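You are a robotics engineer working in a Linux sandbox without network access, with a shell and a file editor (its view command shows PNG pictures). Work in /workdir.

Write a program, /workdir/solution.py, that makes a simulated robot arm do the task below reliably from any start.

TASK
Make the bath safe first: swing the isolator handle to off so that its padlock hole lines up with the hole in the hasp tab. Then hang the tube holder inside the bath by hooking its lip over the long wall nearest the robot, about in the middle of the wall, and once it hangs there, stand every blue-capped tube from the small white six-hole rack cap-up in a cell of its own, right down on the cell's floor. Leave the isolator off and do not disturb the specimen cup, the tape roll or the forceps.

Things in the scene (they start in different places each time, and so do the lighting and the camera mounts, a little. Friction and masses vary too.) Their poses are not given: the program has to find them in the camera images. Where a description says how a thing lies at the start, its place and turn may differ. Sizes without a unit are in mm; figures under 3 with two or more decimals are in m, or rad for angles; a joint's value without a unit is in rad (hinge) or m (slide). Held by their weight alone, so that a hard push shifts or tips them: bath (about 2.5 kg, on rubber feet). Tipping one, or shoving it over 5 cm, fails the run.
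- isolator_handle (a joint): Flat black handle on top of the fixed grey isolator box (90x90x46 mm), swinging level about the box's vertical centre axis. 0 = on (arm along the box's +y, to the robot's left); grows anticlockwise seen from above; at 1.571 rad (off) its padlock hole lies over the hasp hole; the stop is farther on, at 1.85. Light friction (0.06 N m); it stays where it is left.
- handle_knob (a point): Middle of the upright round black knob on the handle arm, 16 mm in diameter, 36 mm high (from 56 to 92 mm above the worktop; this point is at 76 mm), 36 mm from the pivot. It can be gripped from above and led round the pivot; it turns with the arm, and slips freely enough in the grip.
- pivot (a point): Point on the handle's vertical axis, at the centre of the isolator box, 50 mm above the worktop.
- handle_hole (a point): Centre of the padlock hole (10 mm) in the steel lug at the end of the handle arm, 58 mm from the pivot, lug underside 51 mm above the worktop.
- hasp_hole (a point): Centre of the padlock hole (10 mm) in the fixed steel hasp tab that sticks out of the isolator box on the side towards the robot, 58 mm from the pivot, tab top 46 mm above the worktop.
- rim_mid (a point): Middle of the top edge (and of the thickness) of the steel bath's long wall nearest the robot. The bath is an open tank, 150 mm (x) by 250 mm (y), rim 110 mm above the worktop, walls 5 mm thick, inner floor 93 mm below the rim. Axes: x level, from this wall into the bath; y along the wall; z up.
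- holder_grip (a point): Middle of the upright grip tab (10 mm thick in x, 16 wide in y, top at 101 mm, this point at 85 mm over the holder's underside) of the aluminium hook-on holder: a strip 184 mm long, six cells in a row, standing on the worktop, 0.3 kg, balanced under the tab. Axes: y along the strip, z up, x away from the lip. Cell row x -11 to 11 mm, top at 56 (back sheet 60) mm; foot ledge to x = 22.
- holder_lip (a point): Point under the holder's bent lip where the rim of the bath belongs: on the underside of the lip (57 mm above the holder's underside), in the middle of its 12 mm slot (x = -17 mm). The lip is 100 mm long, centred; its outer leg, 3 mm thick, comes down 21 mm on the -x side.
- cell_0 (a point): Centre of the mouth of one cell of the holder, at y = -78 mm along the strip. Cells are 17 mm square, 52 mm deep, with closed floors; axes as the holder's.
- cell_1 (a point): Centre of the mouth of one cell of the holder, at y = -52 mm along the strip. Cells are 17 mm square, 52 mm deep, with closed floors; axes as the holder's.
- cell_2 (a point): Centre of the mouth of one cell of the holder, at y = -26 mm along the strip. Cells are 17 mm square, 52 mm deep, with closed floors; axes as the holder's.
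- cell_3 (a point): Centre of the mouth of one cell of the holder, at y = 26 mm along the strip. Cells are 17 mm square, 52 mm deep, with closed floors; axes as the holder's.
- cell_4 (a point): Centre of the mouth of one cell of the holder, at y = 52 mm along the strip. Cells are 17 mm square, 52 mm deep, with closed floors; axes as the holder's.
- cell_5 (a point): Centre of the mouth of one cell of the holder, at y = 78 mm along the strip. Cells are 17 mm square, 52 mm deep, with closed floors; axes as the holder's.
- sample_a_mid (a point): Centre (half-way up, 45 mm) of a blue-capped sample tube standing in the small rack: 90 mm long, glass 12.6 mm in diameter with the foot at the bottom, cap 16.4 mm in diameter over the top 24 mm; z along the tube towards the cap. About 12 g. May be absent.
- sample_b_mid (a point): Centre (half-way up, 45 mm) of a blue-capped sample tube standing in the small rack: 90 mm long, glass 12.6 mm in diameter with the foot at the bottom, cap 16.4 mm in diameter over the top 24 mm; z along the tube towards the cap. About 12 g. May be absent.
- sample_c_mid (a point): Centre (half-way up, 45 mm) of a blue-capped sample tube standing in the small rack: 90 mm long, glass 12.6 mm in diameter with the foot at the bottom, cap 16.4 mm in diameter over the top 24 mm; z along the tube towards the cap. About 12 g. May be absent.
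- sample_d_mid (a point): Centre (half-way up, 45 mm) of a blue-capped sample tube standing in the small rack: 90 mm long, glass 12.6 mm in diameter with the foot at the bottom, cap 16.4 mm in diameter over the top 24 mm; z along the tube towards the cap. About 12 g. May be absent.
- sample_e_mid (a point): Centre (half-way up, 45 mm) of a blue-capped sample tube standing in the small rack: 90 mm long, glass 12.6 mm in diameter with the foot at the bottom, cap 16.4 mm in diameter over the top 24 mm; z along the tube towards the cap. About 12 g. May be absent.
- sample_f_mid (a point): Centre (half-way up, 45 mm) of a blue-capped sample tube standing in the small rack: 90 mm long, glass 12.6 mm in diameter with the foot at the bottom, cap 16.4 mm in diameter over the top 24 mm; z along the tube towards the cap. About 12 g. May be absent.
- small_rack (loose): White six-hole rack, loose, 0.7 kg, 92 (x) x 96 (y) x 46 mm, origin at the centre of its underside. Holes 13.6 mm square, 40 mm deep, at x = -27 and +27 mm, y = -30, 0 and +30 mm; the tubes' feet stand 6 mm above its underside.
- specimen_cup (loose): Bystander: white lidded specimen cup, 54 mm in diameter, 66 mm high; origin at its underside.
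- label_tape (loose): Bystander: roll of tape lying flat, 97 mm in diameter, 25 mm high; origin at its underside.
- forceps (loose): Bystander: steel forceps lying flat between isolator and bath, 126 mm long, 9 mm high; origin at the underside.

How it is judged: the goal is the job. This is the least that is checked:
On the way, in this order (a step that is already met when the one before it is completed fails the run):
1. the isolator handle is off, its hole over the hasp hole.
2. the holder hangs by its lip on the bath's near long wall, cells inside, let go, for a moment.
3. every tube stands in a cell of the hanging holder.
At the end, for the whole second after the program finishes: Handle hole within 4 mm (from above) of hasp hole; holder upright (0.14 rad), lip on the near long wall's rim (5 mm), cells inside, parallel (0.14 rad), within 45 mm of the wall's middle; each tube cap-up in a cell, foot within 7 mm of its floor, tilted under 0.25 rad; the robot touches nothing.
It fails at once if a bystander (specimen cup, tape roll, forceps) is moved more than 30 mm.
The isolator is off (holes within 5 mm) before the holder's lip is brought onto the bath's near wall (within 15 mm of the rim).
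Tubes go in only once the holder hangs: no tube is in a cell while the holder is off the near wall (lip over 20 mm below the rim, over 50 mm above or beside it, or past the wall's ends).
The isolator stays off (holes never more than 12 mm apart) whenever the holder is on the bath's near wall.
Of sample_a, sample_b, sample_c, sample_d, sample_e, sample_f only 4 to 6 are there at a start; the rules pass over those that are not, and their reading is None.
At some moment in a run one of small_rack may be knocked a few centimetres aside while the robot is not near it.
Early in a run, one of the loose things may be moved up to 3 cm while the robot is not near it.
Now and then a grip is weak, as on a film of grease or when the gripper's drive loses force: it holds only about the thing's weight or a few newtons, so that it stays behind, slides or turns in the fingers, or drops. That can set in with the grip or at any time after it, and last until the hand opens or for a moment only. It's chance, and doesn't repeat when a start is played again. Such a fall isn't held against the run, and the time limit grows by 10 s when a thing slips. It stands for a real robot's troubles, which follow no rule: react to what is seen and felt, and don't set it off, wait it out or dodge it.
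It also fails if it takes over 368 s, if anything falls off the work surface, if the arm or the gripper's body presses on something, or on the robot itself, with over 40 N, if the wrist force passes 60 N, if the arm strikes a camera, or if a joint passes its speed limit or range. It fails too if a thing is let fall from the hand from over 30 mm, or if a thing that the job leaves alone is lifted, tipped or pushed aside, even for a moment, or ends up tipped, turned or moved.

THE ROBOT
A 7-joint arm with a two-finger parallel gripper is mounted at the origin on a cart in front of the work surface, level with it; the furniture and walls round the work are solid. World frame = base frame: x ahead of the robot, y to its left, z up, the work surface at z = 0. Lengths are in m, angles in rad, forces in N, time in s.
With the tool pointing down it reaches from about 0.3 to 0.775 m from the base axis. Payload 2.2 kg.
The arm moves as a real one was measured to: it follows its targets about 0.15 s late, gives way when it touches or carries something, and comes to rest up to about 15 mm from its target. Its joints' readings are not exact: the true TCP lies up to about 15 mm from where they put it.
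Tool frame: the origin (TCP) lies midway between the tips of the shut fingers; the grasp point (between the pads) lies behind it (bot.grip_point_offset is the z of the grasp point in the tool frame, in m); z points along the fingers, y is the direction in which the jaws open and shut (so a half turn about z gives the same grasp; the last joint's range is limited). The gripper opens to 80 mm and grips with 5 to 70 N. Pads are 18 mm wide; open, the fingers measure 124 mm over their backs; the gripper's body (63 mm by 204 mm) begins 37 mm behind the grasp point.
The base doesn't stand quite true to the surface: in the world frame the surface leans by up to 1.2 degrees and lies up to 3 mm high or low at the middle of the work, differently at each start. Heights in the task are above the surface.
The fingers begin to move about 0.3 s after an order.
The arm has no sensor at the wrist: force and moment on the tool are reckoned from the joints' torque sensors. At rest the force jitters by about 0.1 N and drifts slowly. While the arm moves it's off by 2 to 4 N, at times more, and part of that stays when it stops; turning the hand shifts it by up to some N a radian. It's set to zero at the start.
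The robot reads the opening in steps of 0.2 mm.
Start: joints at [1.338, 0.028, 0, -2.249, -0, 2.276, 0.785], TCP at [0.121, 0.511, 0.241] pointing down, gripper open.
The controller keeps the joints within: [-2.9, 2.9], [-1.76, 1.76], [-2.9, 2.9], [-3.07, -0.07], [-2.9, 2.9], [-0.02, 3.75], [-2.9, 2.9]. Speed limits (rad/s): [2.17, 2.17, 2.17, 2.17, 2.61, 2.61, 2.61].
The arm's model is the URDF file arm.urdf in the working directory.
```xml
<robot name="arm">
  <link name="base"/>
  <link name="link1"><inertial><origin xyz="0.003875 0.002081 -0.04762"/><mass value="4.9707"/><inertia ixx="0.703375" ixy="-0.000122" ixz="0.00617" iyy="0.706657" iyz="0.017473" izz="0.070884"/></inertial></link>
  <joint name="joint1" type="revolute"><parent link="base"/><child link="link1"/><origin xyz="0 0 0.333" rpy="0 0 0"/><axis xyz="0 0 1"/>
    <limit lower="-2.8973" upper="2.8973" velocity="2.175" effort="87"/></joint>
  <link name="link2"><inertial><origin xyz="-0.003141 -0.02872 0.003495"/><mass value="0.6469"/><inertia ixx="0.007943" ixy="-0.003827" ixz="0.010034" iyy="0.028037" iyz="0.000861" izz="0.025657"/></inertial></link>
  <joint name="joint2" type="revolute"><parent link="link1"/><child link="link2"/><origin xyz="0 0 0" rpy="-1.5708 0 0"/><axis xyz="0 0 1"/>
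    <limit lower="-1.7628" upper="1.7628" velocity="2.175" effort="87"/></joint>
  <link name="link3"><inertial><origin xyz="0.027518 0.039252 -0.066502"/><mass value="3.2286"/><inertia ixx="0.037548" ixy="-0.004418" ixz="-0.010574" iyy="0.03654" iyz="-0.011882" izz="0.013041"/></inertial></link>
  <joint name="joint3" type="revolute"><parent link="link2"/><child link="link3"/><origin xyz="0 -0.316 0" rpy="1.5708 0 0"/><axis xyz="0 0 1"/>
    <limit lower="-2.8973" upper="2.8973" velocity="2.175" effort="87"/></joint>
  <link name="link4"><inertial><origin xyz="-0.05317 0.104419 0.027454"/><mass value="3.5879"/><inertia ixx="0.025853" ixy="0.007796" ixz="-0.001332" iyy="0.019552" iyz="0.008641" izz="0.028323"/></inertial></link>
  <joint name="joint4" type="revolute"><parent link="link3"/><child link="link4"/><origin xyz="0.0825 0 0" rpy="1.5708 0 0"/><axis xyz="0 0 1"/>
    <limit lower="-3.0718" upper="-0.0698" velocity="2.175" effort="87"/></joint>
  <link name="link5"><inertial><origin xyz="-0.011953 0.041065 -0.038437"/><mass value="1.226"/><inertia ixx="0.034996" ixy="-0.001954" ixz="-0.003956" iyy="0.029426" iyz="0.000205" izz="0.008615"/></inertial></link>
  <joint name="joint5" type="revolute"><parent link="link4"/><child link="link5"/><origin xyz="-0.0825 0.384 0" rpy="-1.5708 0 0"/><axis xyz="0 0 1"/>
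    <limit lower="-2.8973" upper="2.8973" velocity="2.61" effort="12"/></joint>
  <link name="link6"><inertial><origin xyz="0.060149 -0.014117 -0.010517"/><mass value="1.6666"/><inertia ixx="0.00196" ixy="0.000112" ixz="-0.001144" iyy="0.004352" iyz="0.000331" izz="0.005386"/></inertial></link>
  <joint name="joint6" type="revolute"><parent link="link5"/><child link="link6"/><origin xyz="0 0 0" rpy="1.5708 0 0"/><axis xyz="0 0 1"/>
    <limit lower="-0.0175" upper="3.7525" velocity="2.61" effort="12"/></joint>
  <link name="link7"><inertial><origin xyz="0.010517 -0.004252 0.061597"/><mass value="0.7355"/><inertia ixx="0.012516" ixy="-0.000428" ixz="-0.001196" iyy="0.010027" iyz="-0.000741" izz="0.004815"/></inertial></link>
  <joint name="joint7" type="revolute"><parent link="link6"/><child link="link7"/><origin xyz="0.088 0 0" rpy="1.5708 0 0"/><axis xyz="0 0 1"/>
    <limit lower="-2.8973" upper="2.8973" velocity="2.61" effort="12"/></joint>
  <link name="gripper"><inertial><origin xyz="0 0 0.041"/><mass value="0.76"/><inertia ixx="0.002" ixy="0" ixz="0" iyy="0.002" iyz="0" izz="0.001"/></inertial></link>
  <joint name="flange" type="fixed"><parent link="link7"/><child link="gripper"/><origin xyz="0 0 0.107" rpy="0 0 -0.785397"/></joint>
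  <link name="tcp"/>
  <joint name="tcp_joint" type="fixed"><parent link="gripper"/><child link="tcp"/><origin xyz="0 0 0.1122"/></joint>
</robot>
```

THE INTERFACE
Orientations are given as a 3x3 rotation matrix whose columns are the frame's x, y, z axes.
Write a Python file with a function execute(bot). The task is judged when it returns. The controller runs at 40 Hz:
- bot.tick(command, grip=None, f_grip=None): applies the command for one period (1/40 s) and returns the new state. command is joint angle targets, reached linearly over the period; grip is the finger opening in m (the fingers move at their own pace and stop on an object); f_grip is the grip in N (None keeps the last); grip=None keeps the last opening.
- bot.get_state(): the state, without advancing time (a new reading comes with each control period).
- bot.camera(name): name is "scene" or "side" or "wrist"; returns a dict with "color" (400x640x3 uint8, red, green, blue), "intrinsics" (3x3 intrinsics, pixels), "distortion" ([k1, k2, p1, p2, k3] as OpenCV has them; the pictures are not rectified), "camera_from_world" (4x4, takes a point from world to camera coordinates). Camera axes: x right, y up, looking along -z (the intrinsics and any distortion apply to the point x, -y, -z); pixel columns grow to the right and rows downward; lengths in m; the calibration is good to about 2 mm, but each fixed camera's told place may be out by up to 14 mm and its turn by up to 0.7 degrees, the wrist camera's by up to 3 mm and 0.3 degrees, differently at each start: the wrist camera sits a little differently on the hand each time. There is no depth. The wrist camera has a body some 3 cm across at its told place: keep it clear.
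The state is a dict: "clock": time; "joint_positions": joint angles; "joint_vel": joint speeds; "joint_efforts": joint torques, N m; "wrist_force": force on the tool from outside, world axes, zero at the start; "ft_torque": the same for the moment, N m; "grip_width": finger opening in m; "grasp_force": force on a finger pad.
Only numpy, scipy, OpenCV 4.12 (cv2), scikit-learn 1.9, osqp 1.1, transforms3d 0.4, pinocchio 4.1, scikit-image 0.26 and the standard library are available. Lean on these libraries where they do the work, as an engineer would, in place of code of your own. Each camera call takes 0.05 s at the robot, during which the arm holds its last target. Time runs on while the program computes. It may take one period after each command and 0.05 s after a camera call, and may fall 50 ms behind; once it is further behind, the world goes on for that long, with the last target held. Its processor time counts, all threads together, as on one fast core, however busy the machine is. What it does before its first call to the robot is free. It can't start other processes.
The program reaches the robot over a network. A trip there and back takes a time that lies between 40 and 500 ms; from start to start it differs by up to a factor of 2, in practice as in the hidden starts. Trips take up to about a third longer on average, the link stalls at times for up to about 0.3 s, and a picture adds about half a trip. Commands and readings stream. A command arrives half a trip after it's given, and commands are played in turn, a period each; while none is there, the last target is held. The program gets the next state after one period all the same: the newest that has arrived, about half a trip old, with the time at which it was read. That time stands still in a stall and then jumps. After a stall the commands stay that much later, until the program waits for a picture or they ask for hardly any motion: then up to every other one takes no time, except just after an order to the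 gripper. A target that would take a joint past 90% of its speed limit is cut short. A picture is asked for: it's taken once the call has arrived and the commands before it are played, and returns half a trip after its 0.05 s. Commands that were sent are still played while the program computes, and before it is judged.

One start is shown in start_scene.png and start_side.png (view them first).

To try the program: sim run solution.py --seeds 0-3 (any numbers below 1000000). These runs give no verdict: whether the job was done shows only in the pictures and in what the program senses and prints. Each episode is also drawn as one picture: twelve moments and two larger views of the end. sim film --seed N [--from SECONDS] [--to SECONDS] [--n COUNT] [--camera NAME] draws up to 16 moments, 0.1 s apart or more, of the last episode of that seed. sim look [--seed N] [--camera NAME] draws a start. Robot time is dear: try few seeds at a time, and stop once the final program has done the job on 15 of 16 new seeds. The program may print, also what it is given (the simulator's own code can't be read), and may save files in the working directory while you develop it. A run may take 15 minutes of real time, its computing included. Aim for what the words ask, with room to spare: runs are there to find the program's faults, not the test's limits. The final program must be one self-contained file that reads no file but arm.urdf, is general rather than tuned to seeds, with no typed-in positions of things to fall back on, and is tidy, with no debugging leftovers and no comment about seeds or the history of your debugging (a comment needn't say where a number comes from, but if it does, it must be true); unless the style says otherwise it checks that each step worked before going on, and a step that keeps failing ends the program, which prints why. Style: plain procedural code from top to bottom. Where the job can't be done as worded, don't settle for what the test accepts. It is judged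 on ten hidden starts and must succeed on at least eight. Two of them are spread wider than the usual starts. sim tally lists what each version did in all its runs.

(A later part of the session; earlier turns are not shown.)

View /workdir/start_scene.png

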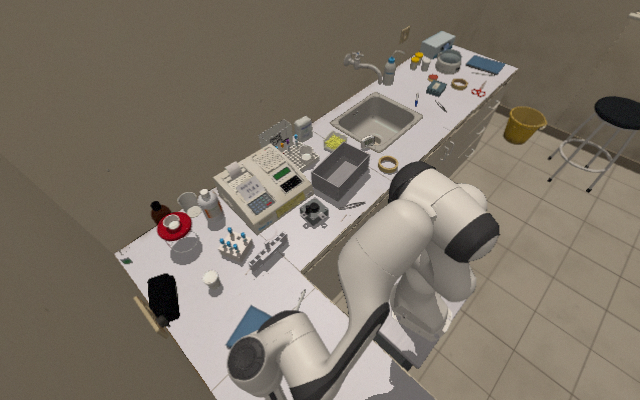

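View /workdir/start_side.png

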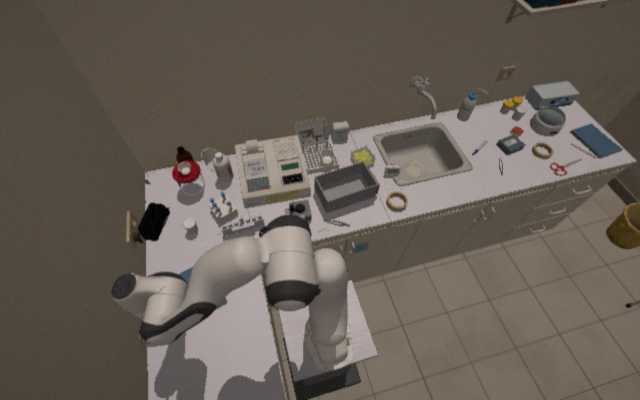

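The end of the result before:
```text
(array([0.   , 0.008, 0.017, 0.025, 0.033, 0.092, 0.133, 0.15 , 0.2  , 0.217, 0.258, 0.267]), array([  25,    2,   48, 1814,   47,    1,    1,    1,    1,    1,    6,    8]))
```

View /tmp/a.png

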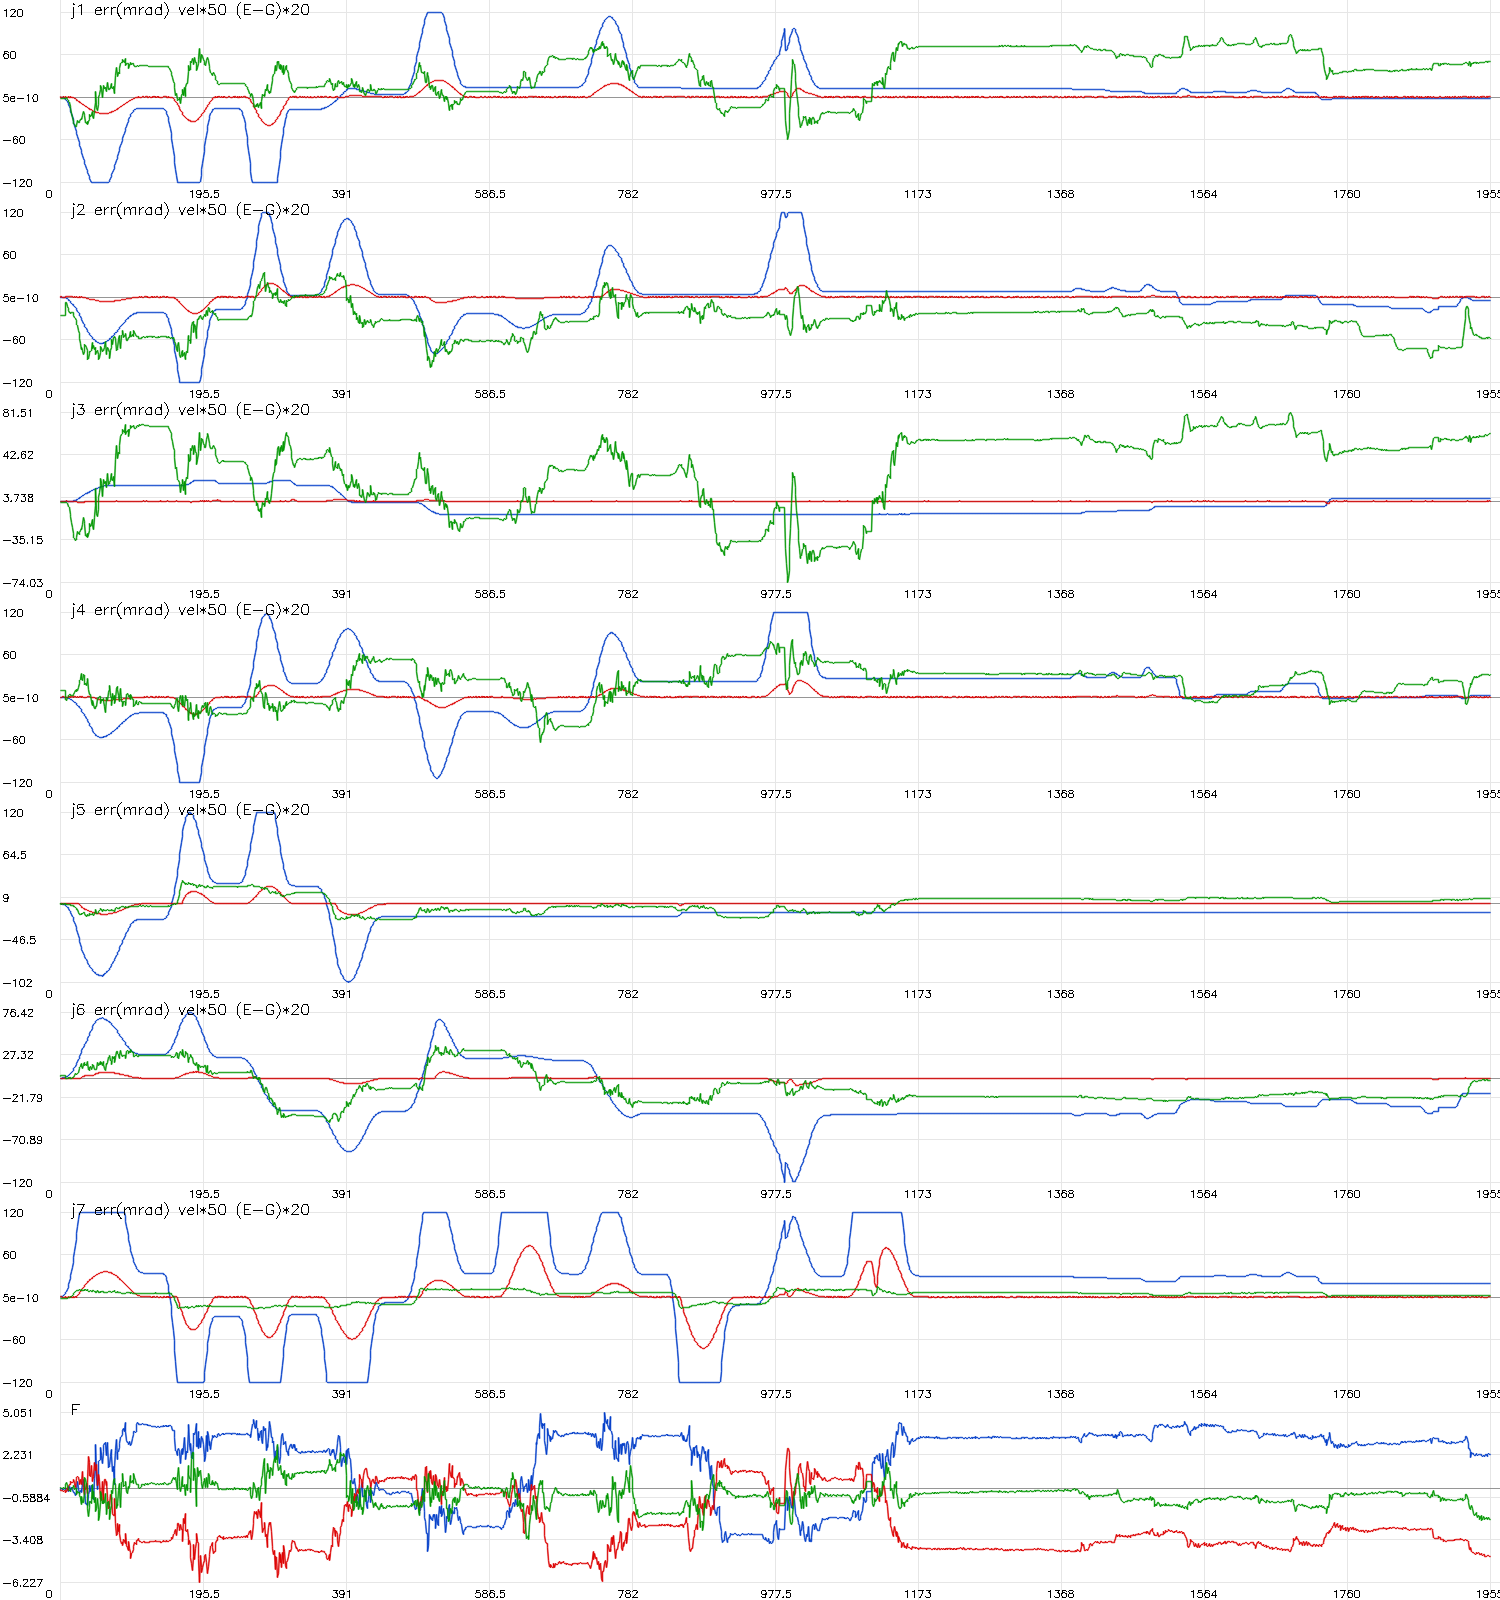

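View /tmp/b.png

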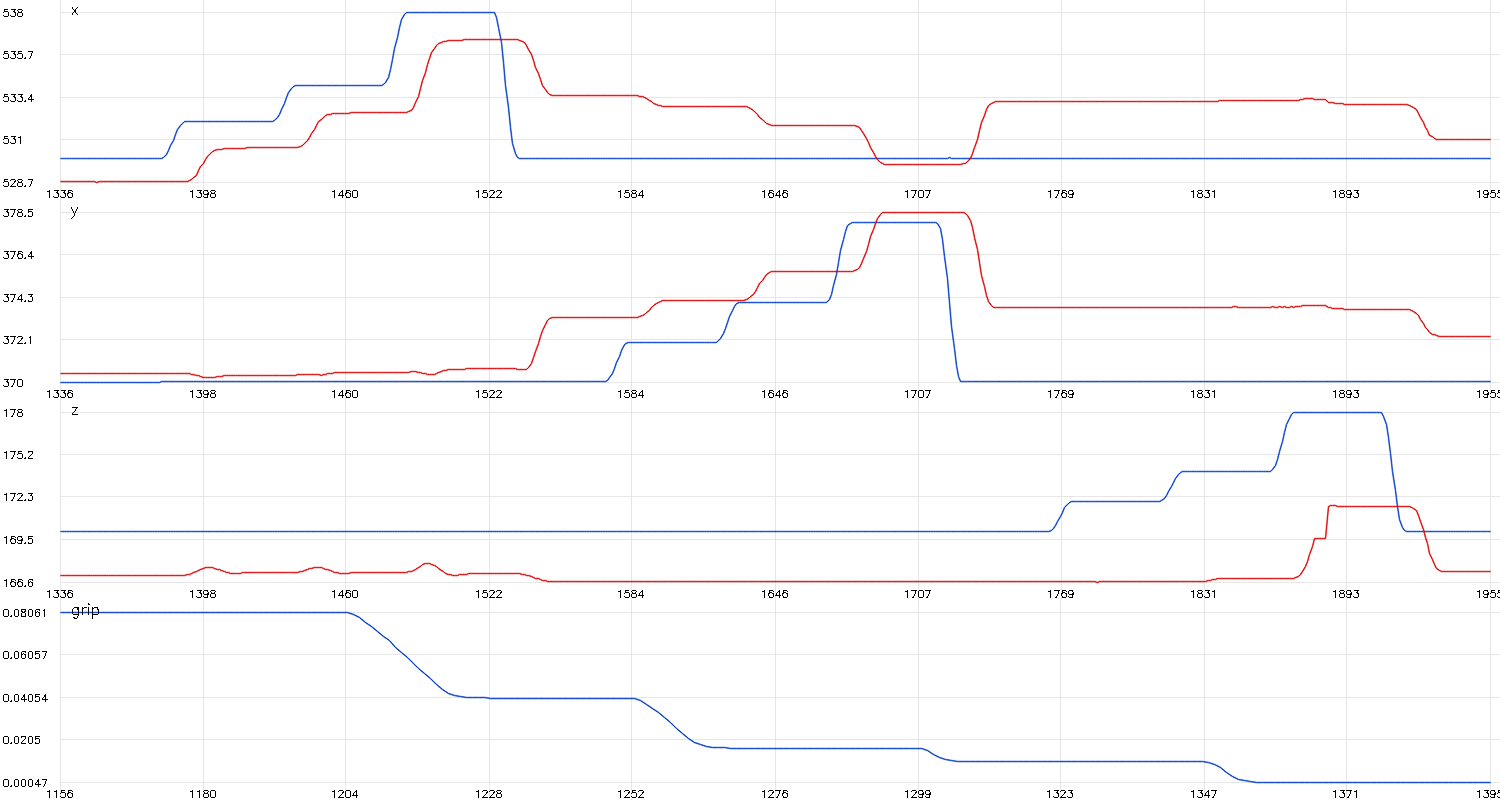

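```bash
cd /workdir; cat > /tmp/t.py <<'E'
import sys; sys.path.insert(0,'dev')
from kin import *
from plot import plot
log,pics=pickle.load(open('data/p1.pkl','rb'))
C=np.array([l[0] for l in log]);g=lambda k:np.array([l[1][k] for l in log])
t=g('clock');Q=g('joint_positions');V=g('joint_vel');E=g('joint_efforts');F=g('wrist_force')
Kq=np.diag([40,30,50,25,35,25,10.]);Kx=np.diag([750,750,750,15,15,15.]);Dq=np.diag([4,6,5,5,3,2,1.]);Dx=np.diag([37,37,37,2,2,2.])
FL=M.getFrameId('gripper')
for fr in (FL,TCP):
  for p in pics[2:12]:
    q=p['s']['joint_positions'];J=pin.computeFrameJacobian(M,D,q,fr,pin.LOCAL_WORLD_ALIGNED)
    print((J.T@Kx@J+Kq)@(p['q']-q))
  print()
for d in range(3,10):
  T=[]
  for i in range(10,len(Q)):
    J=pin.computeFrameJacobian(M,D,Q[i],FL,pin.LOCAL_WORLD_ALIGNED)
    T.append((J.T@Kx@J+Kq)@(C[i-d]-Q[i])-(J.T@Dx@J+Dq)@V[i])
  T=np.array(T);print(d,np.abs(T[:900]).mean(0))
  if d==7: T7=T
i=np.arange(len(T))
plot([('j%d'%(j+1),[(i,T7[:,j].clip(-4,4)),(i,V[10:,j].clip(-.03,.03)*30)]) for j in range(7)],'/tmp/a.png')
E
python3 /tmp/t.py
```

View /tmp/a.png

```text
[-0.7748 -2.8439  0.6054  0.2769 -0.6221  1.0682  0.6226]
[-0.7199 -1.8092  0.6843  0.2605  0.934   1.0043 -0.3481]
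[-0.615  -0.9011  0.7732  1.9781  0.8386 -0.7934 -0.332 ]
[ 0.9989 -0.9619  0.7618  1.9927 -0.8989 -0.8125 -0.4003]
[ 0.5664 -2.5582 -0.6161  0.0881 -0.4295  0.9113  0.6013]
[ 0.5627 -2.4653 -0.6128 -0.0088 -0.425   0.8421  0.5914]
[ 0.4115 -0.6741 -0.7333  1.8498 -0.43   -0.9143  0.5983]
[ 0.6654 -0.619  -0.4321  1.7683 -0.6686 -0.9359 -0.3978]
[ 0.3004 -0.8648 -0.8166  1.8952 -0.2938 -0.9845  0.5987]
[ 0.3345 -0.9775 -0.7687  2.0157 -0.2928 -0.879   0.5982]

[-1.1175 -2.9846  0.2752  1.1499 -0.7009  1.2137  0.6226]
[-0.427  -1.949   0.9592  1.0788  0.9328  1.273  -0.3481]
[ 0.085  -1.0261  1.4373  1.6589  0.9328 -0.8896 -0.332 ]
[ 0.5346 -0.9521  0.3003  1.4554 -0.8942 -0.9423 -0.4003]
[ 0.1848 -2.5361 -0.9966  0.7367 -0.4396  1.0255  0.6013]
[ 0.2278 -2.425  -0.943   0.6113 -0.4289  0.9328  0.5914]
[-0.027  -0.6071 -1.1805  1.1973 -0.4561 -1.0571  0.5983]
[ 0.3517 -0.5401 -0.7572  1.097  -0.7152 -1.0945 -0.3978]
[-0.378  -0.7669 -1.4915  1.3193 -0.378  -1.1497  0.5987]
[-0.3398 -0.927  -1.4364  1.5265 -0.3718 -0.9926  0.5982]

3 [4.4367 2.2069 3.5991 1.663  1.1227 0.9097 1.4764]
4 [3.6731 2.0989 2.9683 1.5185 1.0122 0.882  1.2887]
5 [2.9107 1.9941 2.3427 1.3745 0.9025 0.8626 1.101 ]
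6 [2.1505 1.8952 1.728  1.2316 0.7941 0.8555 0.913 ]
7 [1.3956 1.8087 1.1675 1.0933 0.6875 0.8511 0.725 ]
8 [0.6981 1.754  0.7698 0.9902 0.5852 0.8497 0.5369]
9 [0.8521 1.7526 1.015  1.0059 0.5093 0.8513 0.4584]
```

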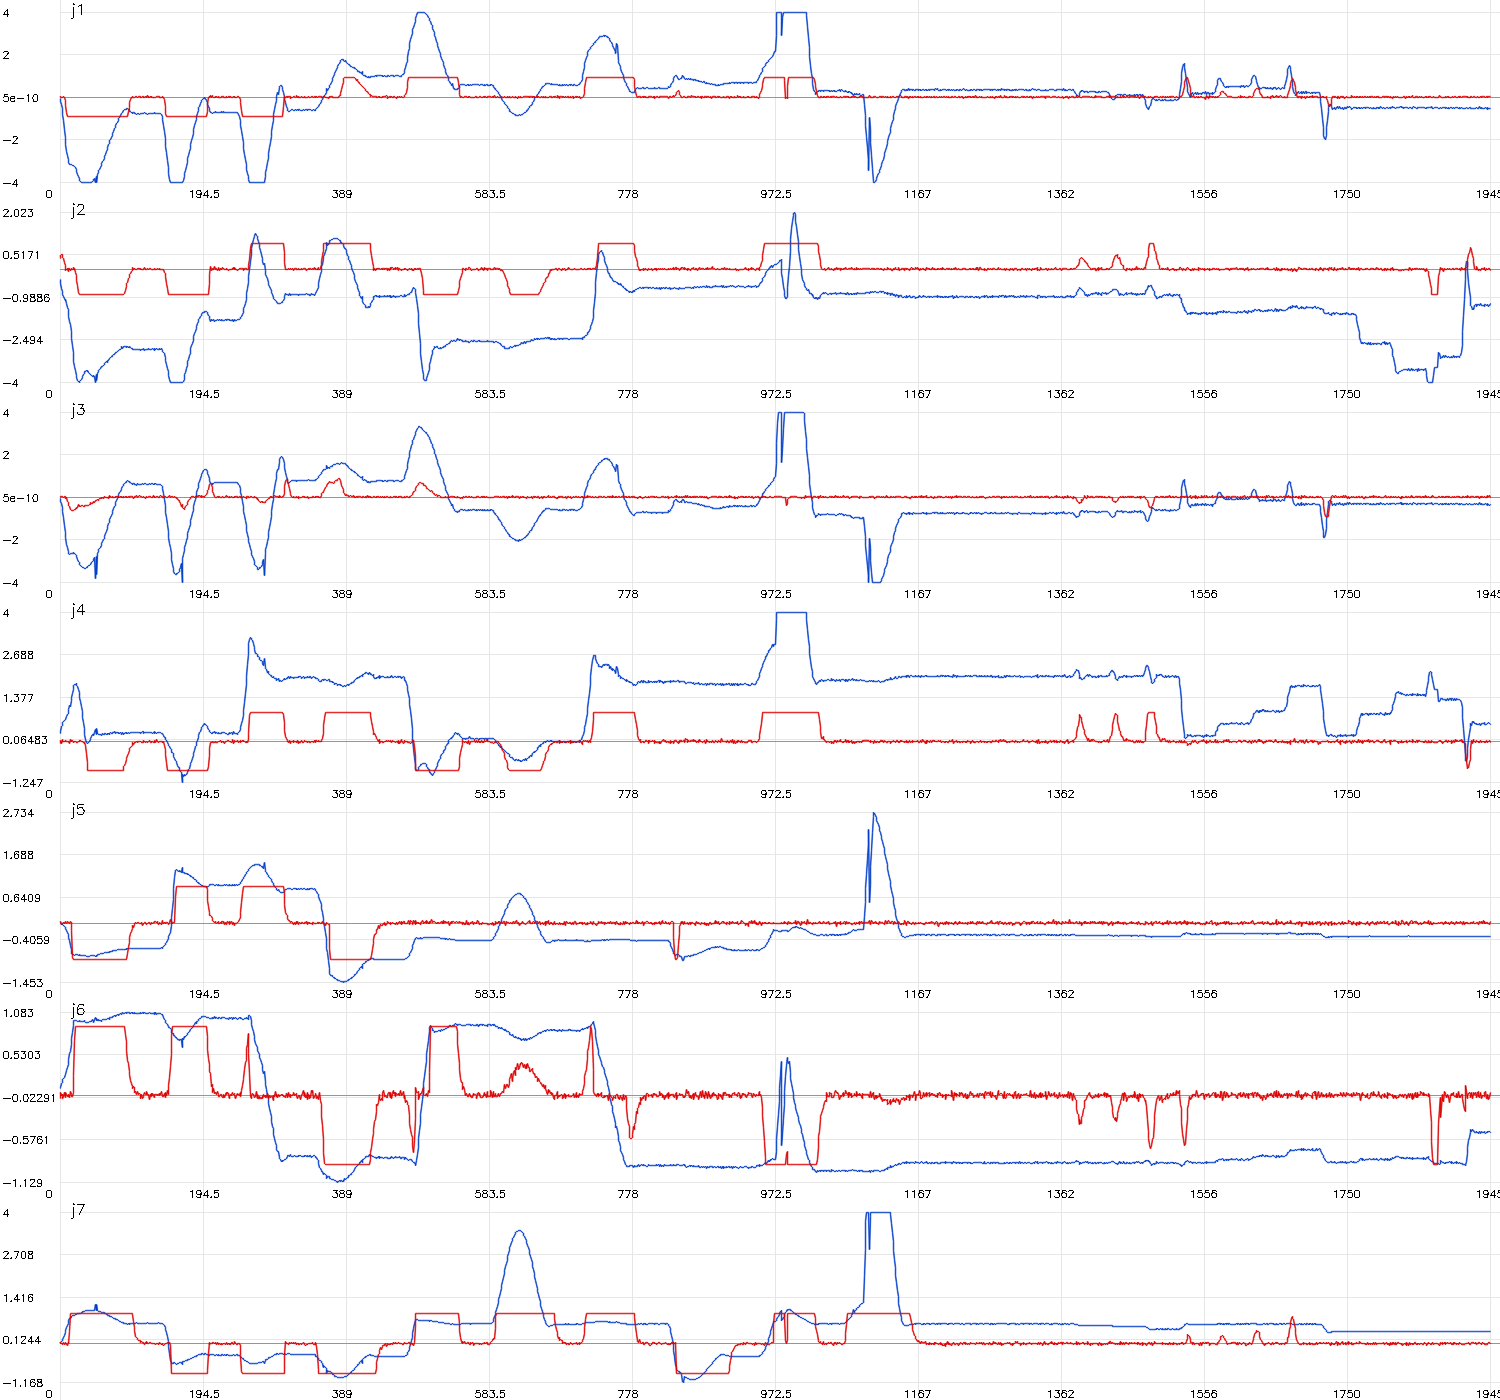

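```bash
cd /workdir; cat > /tmp/t.py <<'E'
import sys; sys.path.insert(0,'dev')
from kin import *
log,pics=pickle.load(open('data/p1.pkl','rb'))
w=[p['color'][...,::-1] for p in pics if p['n']=='wrist']
def z(im,x0,y0,x1,y1,f,lo=30,hi=170):
    return cv2.resize(((im[y0:y1,x0:x1].astype(float)-lo)*255/(hi-lo)).clip(0,255).astype(np.uint8),None,fx=f,fy=f,interpolation=cv2.INTER_CUBIC)
cv2.imwrite('/tmp/a.png',np.vstack([z(w[6],220,85,560,235,4),z(w[1],110,120,337,210,6)[:,:1360],z(w[5],0,20,340,170,4)]))
cv2.imwrite('/tmp/b.png',np.hstack([z(w[7],320,60,480,360,4),z(w[4],270,60,470,360,4,0,170)]))
cv2.imwrite('/tmp/c.png',np.vstack([z(w[9],200,280,590,400,4,0,120),z(w[11],200,280,590,400,4,0,120),z(w[13],200,280,590,400,4,0,120)]))
print(w[6][20:60,250:300].reshape(-1,3).std(0),w[6][250:280,420:500].reshape(-1,3).std(0))
E
python3 /tmp/t.py
```

View /tmp/a.png

View /tmp/b.png

View /tmp/c.png

```text
[1.017  0.7921 0.8787] [0.8372 0.8678 0.8383]
```

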